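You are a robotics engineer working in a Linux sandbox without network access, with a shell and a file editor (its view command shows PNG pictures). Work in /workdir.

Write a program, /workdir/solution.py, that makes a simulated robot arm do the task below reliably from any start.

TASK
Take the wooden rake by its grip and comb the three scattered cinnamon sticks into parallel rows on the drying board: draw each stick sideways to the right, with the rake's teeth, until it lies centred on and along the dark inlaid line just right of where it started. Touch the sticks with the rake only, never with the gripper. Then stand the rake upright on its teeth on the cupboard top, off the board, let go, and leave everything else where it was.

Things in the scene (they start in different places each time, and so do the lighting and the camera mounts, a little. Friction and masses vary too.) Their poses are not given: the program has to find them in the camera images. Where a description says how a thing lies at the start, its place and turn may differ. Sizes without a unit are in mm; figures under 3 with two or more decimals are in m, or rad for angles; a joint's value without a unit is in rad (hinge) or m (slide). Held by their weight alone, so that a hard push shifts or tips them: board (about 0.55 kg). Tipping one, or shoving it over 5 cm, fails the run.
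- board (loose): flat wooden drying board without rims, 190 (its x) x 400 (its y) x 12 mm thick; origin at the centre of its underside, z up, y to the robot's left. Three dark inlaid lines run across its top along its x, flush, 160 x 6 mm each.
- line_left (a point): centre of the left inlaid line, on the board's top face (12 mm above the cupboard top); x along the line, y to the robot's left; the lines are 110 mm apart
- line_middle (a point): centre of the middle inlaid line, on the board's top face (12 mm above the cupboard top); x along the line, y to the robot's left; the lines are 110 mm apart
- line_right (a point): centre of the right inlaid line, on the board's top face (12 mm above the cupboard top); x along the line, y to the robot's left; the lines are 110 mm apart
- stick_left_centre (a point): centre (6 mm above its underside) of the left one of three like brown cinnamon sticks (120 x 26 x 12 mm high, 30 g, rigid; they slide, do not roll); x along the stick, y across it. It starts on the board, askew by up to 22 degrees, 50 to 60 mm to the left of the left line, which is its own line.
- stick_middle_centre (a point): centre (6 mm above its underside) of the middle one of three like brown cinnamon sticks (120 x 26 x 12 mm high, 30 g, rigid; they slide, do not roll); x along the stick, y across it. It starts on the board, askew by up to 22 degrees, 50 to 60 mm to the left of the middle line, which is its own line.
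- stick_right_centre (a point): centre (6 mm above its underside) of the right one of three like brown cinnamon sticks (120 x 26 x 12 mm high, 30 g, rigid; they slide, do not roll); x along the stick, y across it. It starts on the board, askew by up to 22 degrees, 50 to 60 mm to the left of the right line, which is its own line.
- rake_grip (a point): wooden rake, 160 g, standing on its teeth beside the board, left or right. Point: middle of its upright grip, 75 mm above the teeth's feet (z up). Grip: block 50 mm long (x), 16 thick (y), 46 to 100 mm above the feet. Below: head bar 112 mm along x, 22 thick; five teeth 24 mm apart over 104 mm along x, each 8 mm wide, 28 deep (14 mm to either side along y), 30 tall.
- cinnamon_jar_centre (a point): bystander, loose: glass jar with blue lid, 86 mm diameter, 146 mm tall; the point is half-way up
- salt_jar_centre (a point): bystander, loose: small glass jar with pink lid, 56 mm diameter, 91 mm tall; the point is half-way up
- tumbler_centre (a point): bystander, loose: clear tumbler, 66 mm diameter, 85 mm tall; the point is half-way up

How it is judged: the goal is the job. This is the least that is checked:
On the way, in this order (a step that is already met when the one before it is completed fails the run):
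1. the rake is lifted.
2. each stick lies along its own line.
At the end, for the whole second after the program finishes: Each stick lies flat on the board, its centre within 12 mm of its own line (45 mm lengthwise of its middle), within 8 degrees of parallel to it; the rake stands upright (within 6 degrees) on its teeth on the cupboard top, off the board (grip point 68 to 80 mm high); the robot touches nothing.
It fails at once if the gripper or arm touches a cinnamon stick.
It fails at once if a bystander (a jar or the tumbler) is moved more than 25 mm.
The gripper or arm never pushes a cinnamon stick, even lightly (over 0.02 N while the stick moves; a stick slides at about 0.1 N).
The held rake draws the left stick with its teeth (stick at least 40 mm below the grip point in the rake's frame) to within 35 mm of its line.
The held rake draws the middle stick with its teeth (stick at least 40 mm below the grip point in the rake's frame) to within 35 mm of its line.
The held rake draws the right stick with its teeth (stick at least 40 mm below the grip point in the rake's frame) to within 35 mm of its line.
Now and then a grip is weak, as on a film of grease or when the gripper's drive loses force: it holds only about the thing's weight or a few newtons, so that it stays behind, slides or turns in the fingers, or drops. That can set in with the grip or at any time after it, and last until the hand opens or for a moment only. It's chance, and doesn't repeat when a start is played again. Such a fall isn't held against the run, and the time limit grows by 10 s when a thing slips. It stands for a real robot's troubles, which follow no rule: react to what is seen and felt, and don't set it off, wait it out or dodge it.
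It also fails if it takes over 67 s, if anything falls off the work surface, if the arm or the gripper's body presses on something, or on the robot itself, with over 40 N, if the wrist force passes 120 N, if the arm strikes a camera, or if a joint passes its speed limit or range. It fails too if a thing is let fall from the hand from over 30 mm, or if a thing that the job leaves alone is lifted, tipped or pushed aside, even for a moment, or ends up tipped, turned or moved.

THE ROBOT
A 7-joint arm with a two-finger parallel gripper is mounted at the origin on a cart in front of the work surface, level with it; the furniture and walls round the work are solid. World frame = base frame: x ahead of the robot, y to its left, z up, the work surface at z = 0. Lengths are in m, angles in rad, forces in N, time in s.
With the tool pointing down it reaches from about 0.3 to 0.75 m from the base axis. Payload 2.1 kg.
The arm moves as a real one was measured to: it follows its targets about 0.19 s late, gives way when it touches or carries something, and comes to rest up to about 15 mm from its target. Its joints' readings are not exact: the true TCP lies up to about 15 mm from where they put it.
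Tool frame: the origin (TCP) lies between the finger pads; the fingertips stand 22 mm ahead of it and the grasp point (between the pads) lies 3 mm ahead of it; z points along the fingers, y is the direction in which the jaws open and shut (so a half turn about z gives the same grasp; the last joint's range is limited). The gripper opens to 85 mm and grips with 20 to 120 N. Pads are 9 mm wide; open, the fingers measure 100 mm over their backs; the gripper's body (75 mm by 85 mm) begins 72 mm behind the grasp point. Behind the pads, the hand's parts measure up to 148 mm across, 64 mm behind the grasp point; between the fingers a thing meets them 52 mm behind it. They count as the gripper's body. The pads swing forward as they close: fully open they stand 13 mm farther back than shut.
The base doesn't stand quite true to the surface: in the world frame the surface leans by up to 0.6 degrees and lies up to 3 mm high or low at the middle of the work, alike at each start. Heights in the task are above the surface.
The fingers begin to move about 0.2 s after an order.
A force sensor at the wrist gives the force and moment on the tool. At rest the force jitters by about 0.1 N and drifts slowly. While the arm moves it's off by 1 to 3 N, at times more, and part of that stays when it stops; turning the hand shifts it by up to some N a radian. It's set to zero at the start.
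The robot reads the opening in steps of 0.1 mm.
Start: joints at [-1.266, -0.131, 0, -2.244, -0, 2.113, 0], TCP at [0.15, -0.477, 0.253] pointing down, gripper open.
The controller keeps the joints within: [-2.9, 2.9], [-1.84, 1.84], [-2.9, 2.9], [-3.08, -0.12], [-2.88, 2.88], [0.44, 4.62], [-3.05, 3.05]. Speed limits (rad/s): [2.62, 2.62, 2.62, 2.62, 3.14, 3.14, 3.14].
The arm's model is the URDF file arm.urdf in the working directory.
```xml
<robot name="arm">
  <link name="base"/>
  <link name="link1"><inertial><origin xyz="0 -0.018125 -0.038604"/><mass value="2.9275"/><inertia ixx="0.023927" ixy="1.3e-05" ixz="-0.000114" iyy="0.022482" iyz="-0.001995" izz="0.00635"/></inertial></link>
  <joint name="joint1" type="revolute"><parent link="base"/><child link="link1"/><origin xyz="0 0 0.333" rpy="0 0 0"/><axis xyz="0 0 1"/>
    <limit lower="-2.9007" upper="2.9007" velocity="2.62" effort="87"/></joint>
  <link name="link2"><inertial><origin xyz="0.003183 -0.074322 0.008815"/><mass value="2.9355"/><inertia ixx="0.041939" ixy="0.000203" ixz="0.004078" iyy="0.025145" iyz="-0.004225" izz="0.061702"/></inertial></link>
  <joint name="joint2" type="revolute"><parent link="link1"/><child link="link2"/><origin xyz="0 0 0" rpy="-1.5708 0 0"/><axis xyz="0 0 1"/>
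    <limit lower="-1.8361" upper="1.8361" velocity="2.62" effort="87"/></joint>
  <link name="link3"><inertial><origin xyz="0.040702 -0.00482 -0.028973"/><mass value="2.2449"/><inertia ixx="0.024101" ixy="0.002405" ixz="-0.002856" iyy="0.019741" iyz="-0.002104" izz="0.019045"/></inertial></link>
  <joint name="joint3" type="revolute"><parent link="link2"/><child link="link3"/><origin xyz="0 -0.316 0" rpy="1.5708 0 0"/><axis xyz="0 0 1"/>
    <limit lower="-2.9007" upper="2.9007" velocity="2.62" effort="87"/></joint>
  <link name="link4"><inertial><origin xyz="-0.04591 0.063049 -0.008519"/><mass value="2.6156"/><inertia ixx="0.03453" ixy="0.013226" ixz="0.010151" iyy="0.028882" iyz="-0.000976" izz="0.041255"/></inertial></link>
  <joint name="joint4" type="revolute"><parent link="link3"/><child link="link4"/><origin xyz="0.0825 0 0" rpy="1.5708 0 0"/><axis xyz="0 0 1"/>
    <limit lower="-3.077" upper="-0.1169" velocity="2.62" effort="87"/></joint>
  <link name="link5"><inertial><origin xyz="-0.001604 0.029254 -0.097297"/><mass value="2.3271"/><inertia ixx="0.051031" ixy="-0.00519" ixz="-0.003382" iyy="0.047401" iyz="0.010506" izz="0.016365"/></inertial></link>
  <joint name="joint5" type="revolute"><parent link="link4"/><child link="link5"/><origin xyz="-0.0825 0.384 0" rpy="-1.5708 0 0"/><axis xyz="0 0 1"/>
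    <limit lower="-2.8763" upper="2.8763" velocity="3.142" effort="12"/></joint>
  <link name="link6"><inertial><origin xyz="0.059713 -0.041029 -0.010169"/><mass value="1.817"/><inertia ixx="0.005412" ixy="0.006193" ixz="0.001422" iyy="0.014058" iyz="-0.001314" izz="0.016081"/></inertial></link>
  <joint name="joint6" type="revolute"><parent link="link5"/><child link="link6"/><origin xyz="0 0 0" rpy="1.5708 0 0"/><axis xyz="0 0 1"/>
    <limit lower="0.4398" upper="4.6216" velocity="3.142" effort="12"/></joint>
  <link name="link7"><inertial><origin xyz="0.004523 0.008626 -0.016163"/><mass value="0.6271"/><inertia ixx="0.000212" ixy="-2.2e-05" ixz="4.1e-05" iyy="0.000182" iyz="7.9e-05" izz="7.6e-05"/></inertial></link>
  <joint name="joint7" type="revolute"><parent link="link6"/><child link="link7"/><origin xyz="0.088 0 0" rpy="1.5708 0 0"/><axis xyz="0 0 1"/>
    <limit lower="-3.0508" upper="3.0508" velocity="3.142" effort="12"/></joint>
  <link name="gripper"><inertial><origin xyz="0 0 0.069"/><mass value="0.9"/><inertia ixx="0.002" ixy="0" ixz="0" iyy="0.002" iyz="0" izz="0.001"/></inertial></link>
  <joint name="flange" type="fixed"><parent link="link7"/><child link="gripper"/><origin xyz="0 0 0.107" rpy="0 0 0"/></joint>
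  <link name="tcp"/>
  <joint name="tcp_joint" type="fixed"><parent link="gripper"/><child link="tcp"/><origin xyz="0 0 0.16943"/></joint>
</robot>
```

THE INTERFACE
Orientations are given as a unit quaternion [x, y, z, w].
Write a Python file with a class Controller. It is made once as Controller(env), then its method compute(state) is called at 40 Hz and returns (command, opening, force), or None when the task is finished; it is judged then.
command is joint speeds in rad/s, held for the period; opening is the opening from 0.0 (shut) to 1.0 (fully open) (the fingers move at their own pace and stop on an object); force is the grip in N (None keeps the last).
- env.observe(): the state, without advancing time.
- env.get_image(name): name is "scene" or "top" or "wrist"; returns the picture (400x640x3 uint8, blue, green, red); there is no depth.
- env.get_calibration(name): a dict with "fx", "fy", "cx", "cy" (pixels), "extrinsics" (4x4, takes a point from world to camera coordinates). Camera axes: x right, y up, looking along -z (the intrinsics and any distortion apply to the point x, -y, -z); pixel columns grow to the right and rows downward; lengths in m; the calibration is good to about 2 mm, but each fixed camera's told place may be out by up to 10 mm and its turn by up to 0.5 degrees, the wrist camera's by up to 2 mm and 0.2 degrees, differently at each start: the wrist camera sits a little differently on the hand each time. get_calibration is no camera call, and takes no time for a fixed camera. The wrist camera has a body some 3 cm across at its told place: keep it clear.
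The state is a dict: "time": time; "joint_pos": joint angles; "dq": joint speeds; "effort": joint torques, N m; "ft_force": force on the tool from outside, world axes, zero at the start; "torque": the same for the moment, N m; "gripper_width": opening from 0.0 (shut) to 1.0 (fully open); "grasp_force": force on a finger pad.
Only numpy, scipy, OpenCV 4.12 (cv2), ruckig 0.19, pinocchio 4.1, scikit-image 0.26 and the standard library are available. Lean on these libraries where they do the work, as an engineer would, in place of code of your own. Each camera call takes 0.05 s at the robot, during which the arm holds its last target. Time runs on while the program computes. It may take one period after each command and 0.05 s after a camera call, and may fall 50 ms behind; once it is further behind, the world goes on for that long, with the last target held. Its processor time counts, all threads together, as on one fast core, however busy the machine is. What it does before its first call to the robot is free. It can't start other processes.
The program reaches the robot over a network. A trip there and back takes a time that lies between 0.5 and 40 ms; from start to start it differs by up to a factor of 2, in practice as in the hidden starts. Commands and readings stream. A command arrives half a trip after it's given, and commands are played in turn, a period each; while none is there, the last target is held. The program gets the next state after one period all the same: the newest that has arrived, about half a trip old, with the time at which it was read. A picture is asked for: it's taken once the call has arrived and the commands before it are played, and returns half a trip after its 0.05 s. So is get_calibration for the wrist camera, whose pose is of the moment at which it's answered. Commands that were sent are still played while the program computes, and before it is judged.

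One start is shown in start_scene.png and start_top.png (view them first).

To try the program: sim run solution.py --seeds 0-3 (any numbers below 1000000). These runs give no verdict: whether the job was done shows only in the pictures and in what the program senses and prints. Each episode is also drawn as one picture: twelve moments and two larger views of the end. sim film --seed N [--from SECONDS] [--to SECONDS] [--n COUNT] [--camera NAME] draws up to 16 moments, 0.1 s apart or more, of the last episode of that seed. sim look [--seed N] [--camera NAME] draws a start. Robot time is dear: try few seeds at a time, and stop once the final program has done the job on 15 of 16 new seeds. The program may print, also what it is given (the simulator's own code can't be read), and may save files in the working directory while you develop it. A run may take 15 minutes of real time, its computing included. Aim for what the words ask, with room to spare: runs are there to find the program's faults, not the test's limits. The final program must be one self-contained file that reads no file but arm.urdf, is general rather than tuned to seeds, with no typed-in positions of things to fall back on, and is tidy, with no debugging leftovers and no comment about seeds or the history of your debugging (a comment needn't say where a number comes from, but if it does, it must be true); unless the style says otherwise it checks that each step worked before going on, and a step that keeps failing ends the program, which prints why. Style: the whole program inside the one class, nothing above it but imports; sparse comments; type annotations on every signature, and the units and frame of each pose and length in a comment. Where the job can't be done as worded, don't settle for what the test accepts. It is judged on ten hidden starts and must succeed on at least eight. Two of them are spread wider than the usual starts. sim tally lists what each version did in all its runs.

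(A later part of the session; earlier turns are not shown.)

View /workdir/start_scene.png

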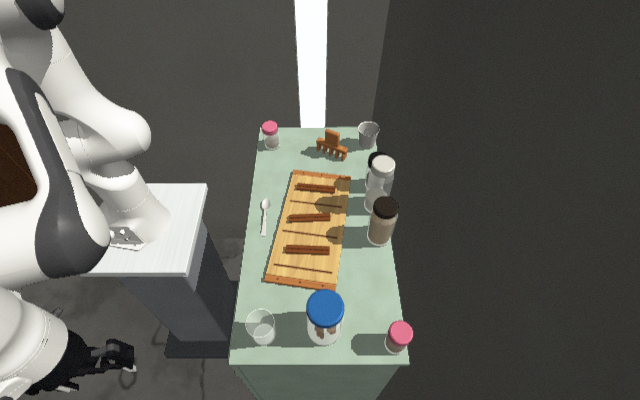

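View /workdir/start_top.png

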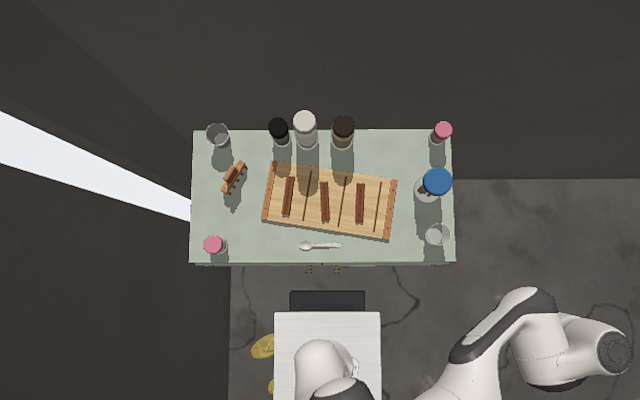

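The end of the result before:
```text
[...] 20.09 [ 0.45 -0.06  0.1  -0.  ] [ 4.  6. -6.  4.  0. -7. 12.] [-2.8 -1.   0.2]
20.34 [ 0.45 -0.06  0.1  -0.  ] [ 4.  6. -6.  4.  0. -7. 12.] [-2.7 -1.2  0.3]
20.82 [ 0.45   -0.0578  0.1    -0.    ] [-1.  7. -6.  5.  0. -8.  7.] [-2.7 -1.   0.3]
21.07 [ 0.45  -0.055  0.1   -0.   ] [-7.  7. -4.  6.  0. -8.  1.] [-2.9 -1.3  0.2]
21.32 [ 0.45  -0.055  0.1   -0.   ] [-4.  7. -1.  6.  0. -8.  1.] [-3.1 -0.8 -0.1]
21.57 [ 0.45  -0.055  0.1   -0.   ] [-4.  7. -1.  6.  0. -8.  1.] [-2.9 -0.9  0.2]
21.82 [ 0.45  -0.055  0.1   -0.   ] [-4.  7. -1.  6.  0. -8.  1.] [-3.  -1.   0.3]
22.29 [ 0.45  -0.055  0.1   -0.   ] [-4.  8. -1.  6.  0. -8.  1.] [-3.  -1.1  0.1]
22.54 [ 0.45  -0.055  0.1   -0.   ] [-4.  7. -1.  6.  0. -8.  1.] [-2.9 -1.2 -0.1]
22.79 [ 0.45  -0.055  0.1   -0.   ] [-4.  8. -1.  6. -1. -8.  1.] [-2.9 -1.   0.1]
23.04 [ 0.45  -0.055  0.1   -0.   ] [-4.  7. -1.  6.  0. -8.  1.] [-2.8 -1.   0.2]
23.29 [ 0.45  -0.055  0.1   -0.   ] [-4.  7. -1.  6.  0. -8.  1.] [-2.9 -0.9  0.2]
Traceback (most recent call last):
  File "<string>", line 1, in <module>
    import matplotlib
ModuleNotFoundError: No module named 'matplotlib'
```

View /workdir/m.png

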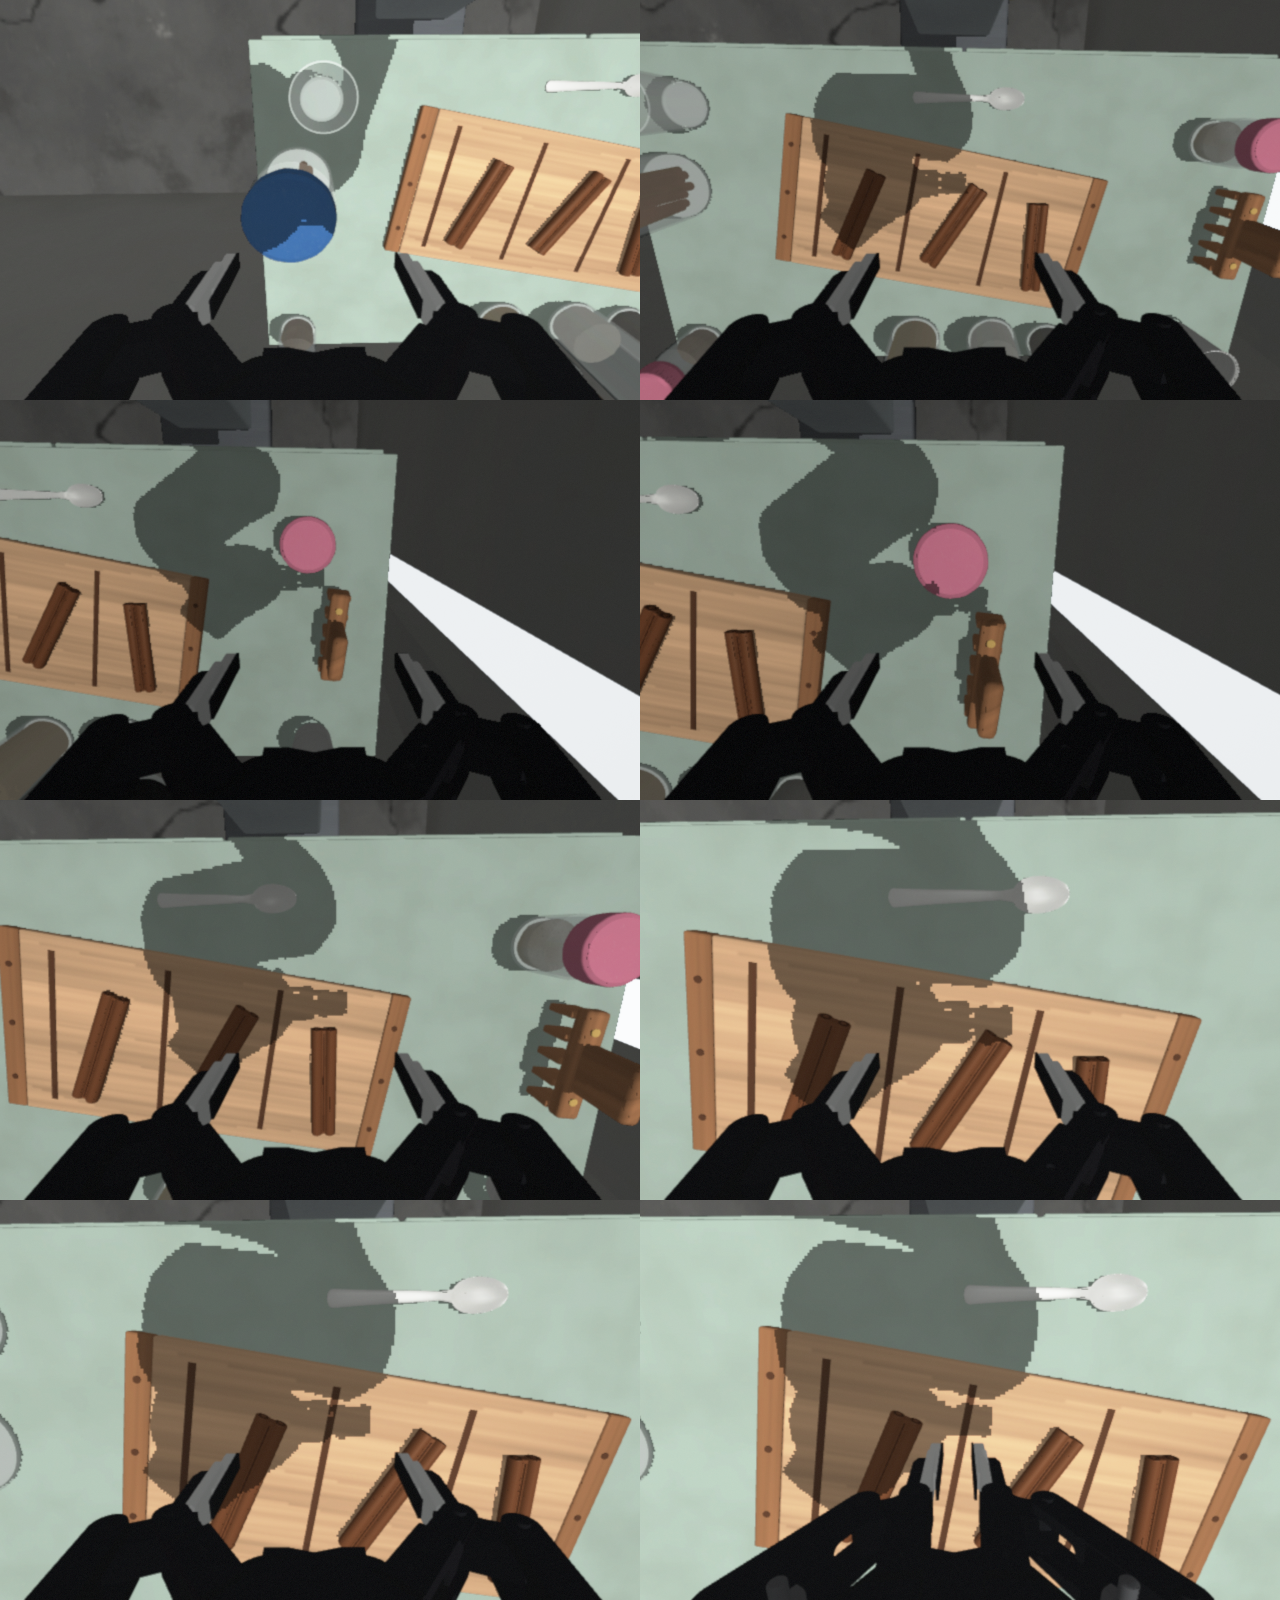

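```bash
cd /workdir; mkdir -p looks; for s in $(seq 0 47); do f=$(sim look --seed $s --camera top | sed 's/picture: //'); mv $f looks/top_$s.png; done; python -c "
import cv2,numpy as np
ims=[cv2.imread(f'looks/top_{i}.png') for i in range(8,48)]
c=[cv2.resize(i[100:280,175:475],None,fx=1.3,fy=1.3,interpolation=cv2.INTER_CUBIC) for i in ims]
cv2.imwrite('m.png',np.vstack([np.hstack(c[i:i+5]) for i in range(0,40,5)]))
import pickle
log,sh=pickle.load(open('d/p0.pkl','rb'))
w=[s[1] for s in sh if s[0]=='wrist']
o=[]
for im in [w[1],w[4],w[11],sh[0][1]]:
  f=cv2.GaussianBlur(im.astype(np.float32),(0,0),.7)+2
  a=np.log(f[...,2]/f[...,1]); b=np.log(f[...,2]/f[...,0])
  o.append(np.hstack([cv2.applyColorMap(np.clip((a+.2)*255,0,255).astype(np.uint8),cv2.COLORMAP_TURBO),cv2.applyColorMap(np.clip((b+.2)*160,0,255).astype(np.uint8),cv2.COLORMAP_TURBO)]))
cv2.imwrite('m2.png',np.vstack(o))
cv2.imwrite('m3.png',np.hstack([cv2.resize(w[5][180:340,500:640],None,fx=5,fy=5,interpolation=cv2.INTER_CUBIC),cv2.resize(w[4][190:350,280:420],None,fx=5,fy=5,interpolation=cv2.INTER_CUBIC)]))
"
```

View /workdir/m.png

View /workdir/m2.png

View /workdir/m3.png

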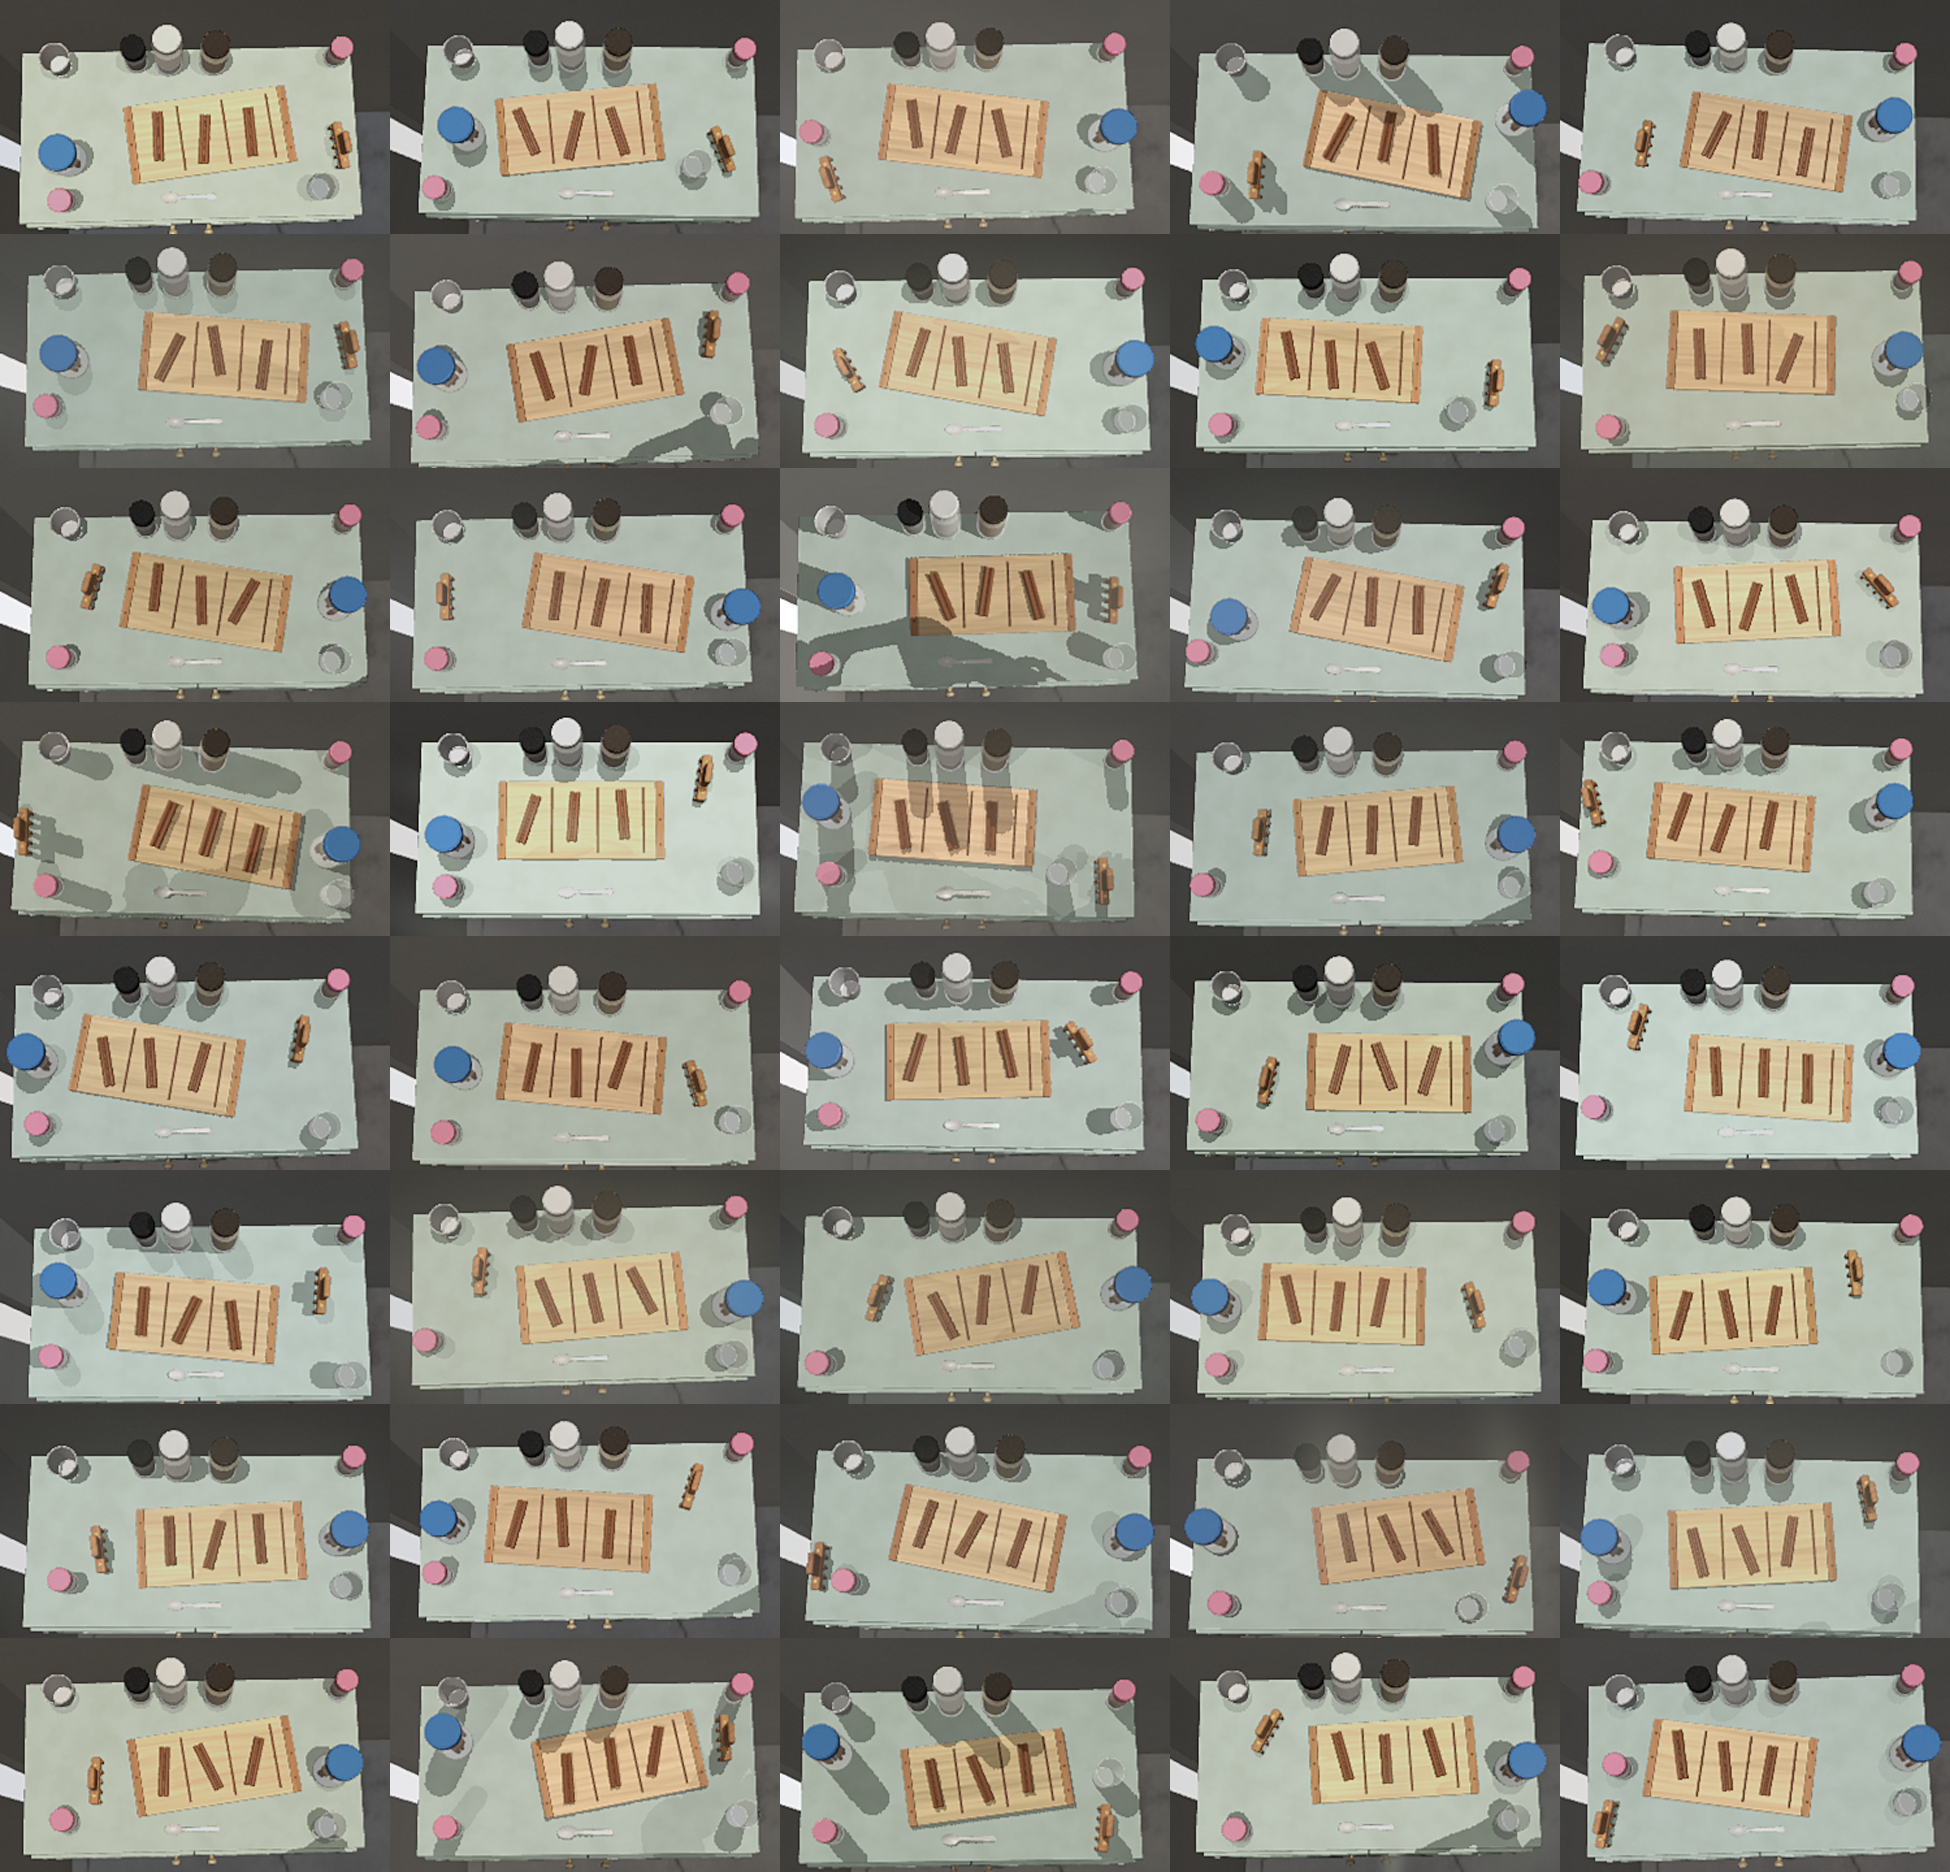

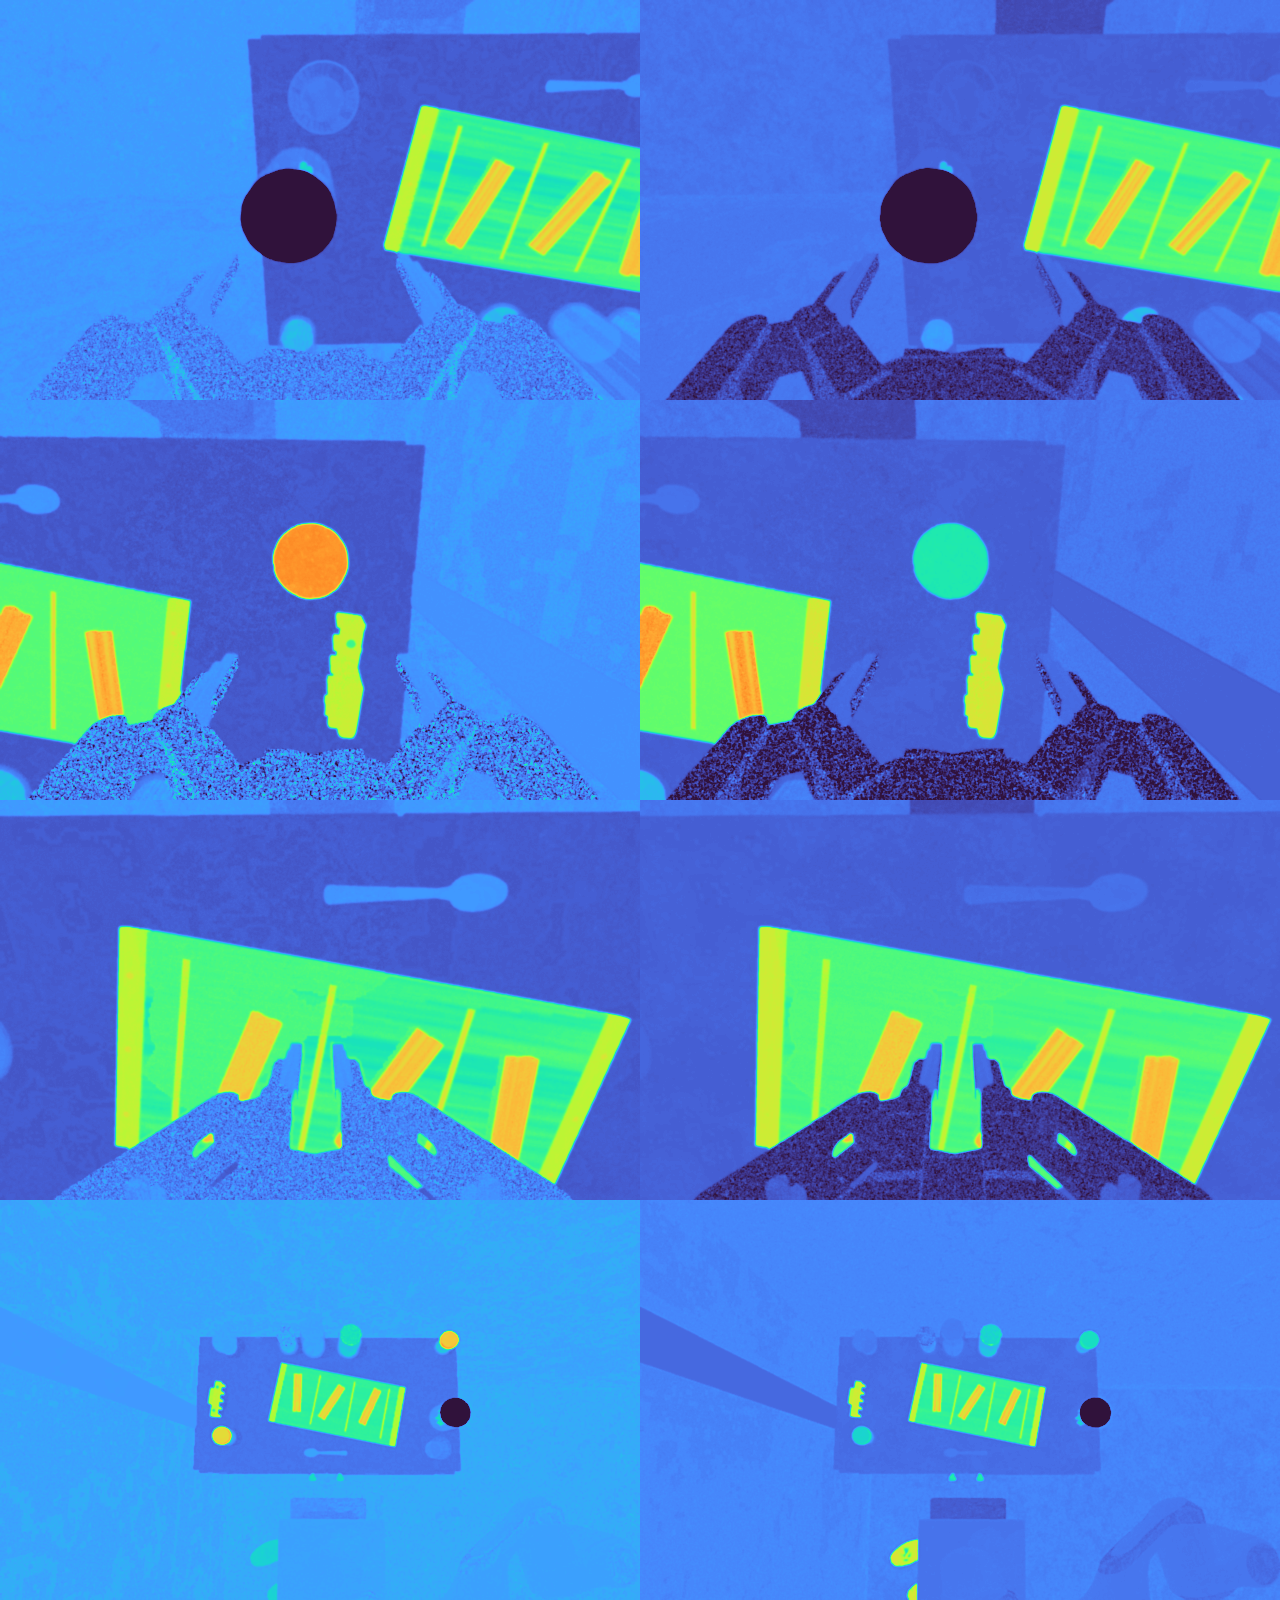

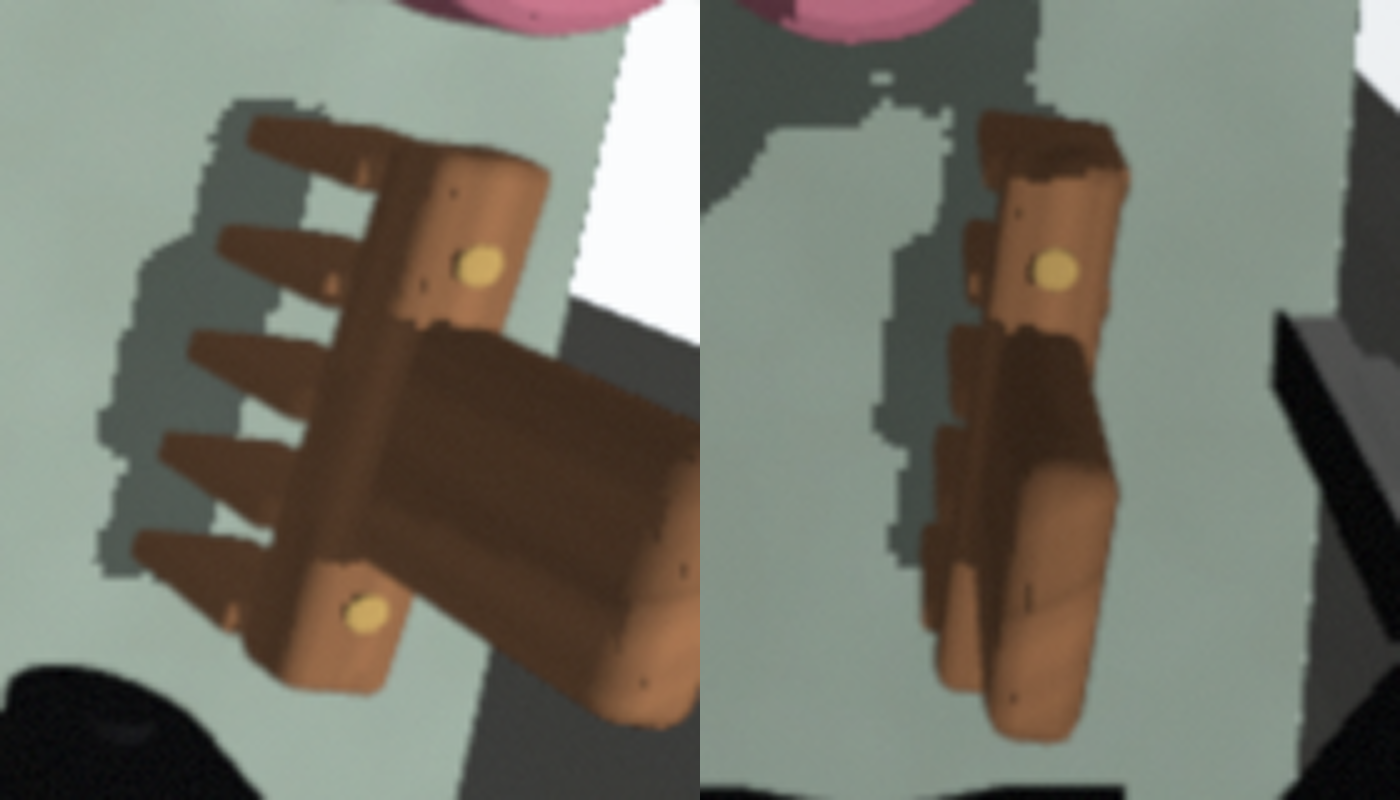

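```bash
cd /workdir; cat > v.py <<'E'
import cv2,numpy as np,pickle,time,itertools
from scipy.optimize import least_squares
from scipy.spatial.transform import Rotation as Ro
from skimage.measure import find_contours
np.set_printoptions(precision=4,suppress=True,linewidth=200)
def cam(c):
    K=np.array([[c['fx'],0,c['cx']],[0,c['fy'],c['cy']],[0,0,1]]); return K@(np.diag([1,-1,-1,1])@c['extrinsics'])[:3]
def proj(P,X): u=X@P[:,:3].T+P[:,3]; return u[:,:2]/u[:,2:]
def pose(v):
    T=np.eye(4); T[:3,:3]=cv2.Rodrigues(np.array(v[3:6],float))[0]; T[:3,3]=v[:3]; return T
def block(x,y,z0,z1,cx=0,cy=0,r=0):
    v=[]
    for a,b,c in itertools.product((-1,1),repeat=3):
        for k in range(3 if r else 1):
            h=np.array([x/2,y/2,(z1-z0)/2])-r; h[k]+=r
            v.append(h*[a,b,c]+[cx,cy,(z0+z1)/2])
    return np.array(v)
def gap(P,parts,pts):
    d=[]
    for V in parts:
        u=proj(P,V); h=u[cv2.convexHull(u.astype(np.float32),returnPoints=False)[:,0]]
        e=np.roll(h,-1,0)-h; n=np.c_[e[:,1],-e[:,0]]/np.linalg.norm(e,axis=1)[:,None]
        d.append((pts@n.T-(h*n).sum(1)).max(1))
    return np.min(d,0)
def fit(P,T,parts,pts,sig):
    sig=np.array(sig)
    def r(x): return np.r_[gap(P@T@pose(x[:6]*sig),parts,pts)-x[6],x*1.0]
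    x=np.zeros(7)
    for s in (5,.7): x=least_squares(r,x,loss='cauchy',f_scale=s,diff_step=None,max_nfev=15,xtol=1e-3,ftol=1e-3).x
    return T@pose(x[:6]*sig),x[6],r(x)[:-7]
def tooth(x):
    return np.r_[block(.004,.028,0,0,x),block(.008,.028,.03,.03,x)]
RAKE=[block(.05,.016,.04,.1,r=.002),block(.112,.022,.03,.046,r=.002)]+[tooth(x) for x in np.arange(-2,3)*.024]
if __name__=='__main__':
  log,sh=pickle.load(open('d/p0.pkl','rb'))
  W=[s for s in sh if s[0]=='wrist']; out=[]
  for i in (2,3,4,5):
    _,im,c,T,st=W[i]; P=cam(c); t=time.time()
    f=np.log(cv2.GaussianBlur(im.astype(np.float32),(0,0),.6)+2); b=f[...,2]-f[...,0]
    pts=np.vstack(find_contours(b,.35))[:,::-1]
    T0=pose([.475,.37,0,0,0,-.1]); g=gap(P@T0,RAKE,pts); pts=pts[(g<12)&(pts[:,0]<637)][::2]
    T1,o,r=fit(P,T0,RAKE,pts,[.02,.02,.01,0,0,.3]); print(i,T1[:3,3],np.arctan2(T1[1,0],T1[0,0]),o,np.median(abs(r)),np.mean(abs(r)<1),time.time()-t)
    big=cv2.resize(im,None,fx=5,fy=5,interpolation=cv2.INTER_CUBIC)
    for V in RAKE: cv2.polylines(big,[cv2.convexHull((proj(P@T1,V)*5+2).astype(np.int32))],True,(255,0,0))
    for p in pts: cv2.circle(big,(p*5+2).astype(int),1,(0,0,255))
    u=np.clip(proj(P@T1,np.array([[0,0,.05]]))[0],80,[560,320]).astype(int)*5; out.append(big[u[1]-400:u[1]+400,u[0]-400:u[0]+400])
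  cv2.imwrite('m.png',np.vstack([np.hstack(out[:2]),np.hstack(out[2:])]))
  for i in range(1,12):
    _,im,c,T,st=W[i]; P=cam(c); t=time.time()
    f=np.log(cv2.GaussianBlur(im.astype(np.float32),(0,0),.6)+2); b=f[...,2]-f[...,0]
    pts=np.vstack(find_contours(b,.3))[:,::-1]
    dark=cv2.dilate((im.max(2)<30).astype(np.uint8),np.ones((9,9))); k=pts.round().astype(int); pts=pts[dark[k[:,1],k[:,0]]==0]
    B=[block(.19,.4,0,.012)]
    T0=pose([.465,-.01,0,0,0,-.2]); g=gap(P@T0,B,pts); pts=pts[abs(g)<20][::4]
    T1,o,r=fit(P,T0,B,pts,[.02,.02,.01,.02,.02,.1]); print(i,T1[:3,3],T1[:3,2],np.arctan2(T1[1,0],T1[0,0]),o,np.median(abs(r)),np.mean(abs(r)<1),time.time()-t)
E
python v.py
```

View /workdir/m.png

```text
2 [0.4713 0.3436 0.0251] -0.21702490496361637 1.6500778073280058 2.318822198375263 0.26436781609195403 0.28177666664123535
3 [0.4548 0.3474 0.08  ] -0.05015749645882796 -4.8133428439176305 0.9454182399643765 0.5233644859813084 0.2461380958557129
4 [0.4605 0.3509 0.0386] -0.06640332511291352 -5.394201569813411 1.0397759619769786 0.48175182481751827 0.23660564422607422
5 [0.47   0.3525 0.0063] -0.15569186562474693 -2.2545786063962945 3.4738994027213854 0.21994134897360704 0.23788166046142578
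1 [ 0.5068 -0.0291 -0.0005] [-0.0009 -0.      1.    ] -0.1950083585222936 0.05198814623867337 0.0490078610157782 1.0 0.07120776176452637
2 [0.4609 0.0113 0.0244] [0.0494 0.3266 0.9439] -0.19429111414415376 0.061026665893210305 0.046370215373444365 0.7586206896551724 0.10333132743835449
3 [ 0.4641 -0.0143  0.0003] [-0.0001 -0.0002  1.    ] -0.2064746223252983 -0.013469529415649696 0.08901722533440193 0.8333333333333334 0.0630178451538086
4 [ 0.4644 -0.0127  0.0002] [-0.0001 -0.0002  1.    ] -0.2046316346563292 -0.007602386427726081 0.11896848628743444 0.8214285714285714 0.06404376029968262
5 [ 0.5161 -0.0236  0.008 ] [-0.014   0.0032  0.9999] -0.1892065570762575 0.014938848852624993 0.07500298968418172 1.0 0.10078310966491699
6 [ 0.4769 -0.0153  0.0041] [-0.0136  0.0043  0.9999] -0.18640176028527153 0.04824627039828849 0.061426803415208064 0.8602150537634409 0.07829809188842773
7 [ 0.4767 -0.0163  0.0022] [-0.0119  0.0038  0.9999] -0.18663376278009733 0.04158289062796175 0.061299337925990155 0.8878504672897196 0.08066058158874512
8 [ 0.4761 -0.016   0.0022] [-0.0115  0.0043  0.9999] -0.1865122184778409 0.04282667971797146 0.06091532587260936 0.8807339449541285 0.08043527603149414
9 [ 0.4777 -0.0164  0.0022] [-0.0118  0.0041  0.9999] -0.1863753930536173 0.04704931803543793 0.07125099773513455 0.8909090909090909 0.08908343315124512
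10 [ 0.4786 -0.0164  0.0024] [-0.0119  0.0048  0.9999] -0.18658884358234468 0.05278292948512602 0.07465640988055339 0.8899082568807339 0.0720357894897461
11 [ 0.4783 -0.0166  0.0022] [-0.012   0.0027  0.9999] -0.186671231144057 0.04142283883419336 0.0678441925856325 0.8898305084745762 0.07880640029907227
```

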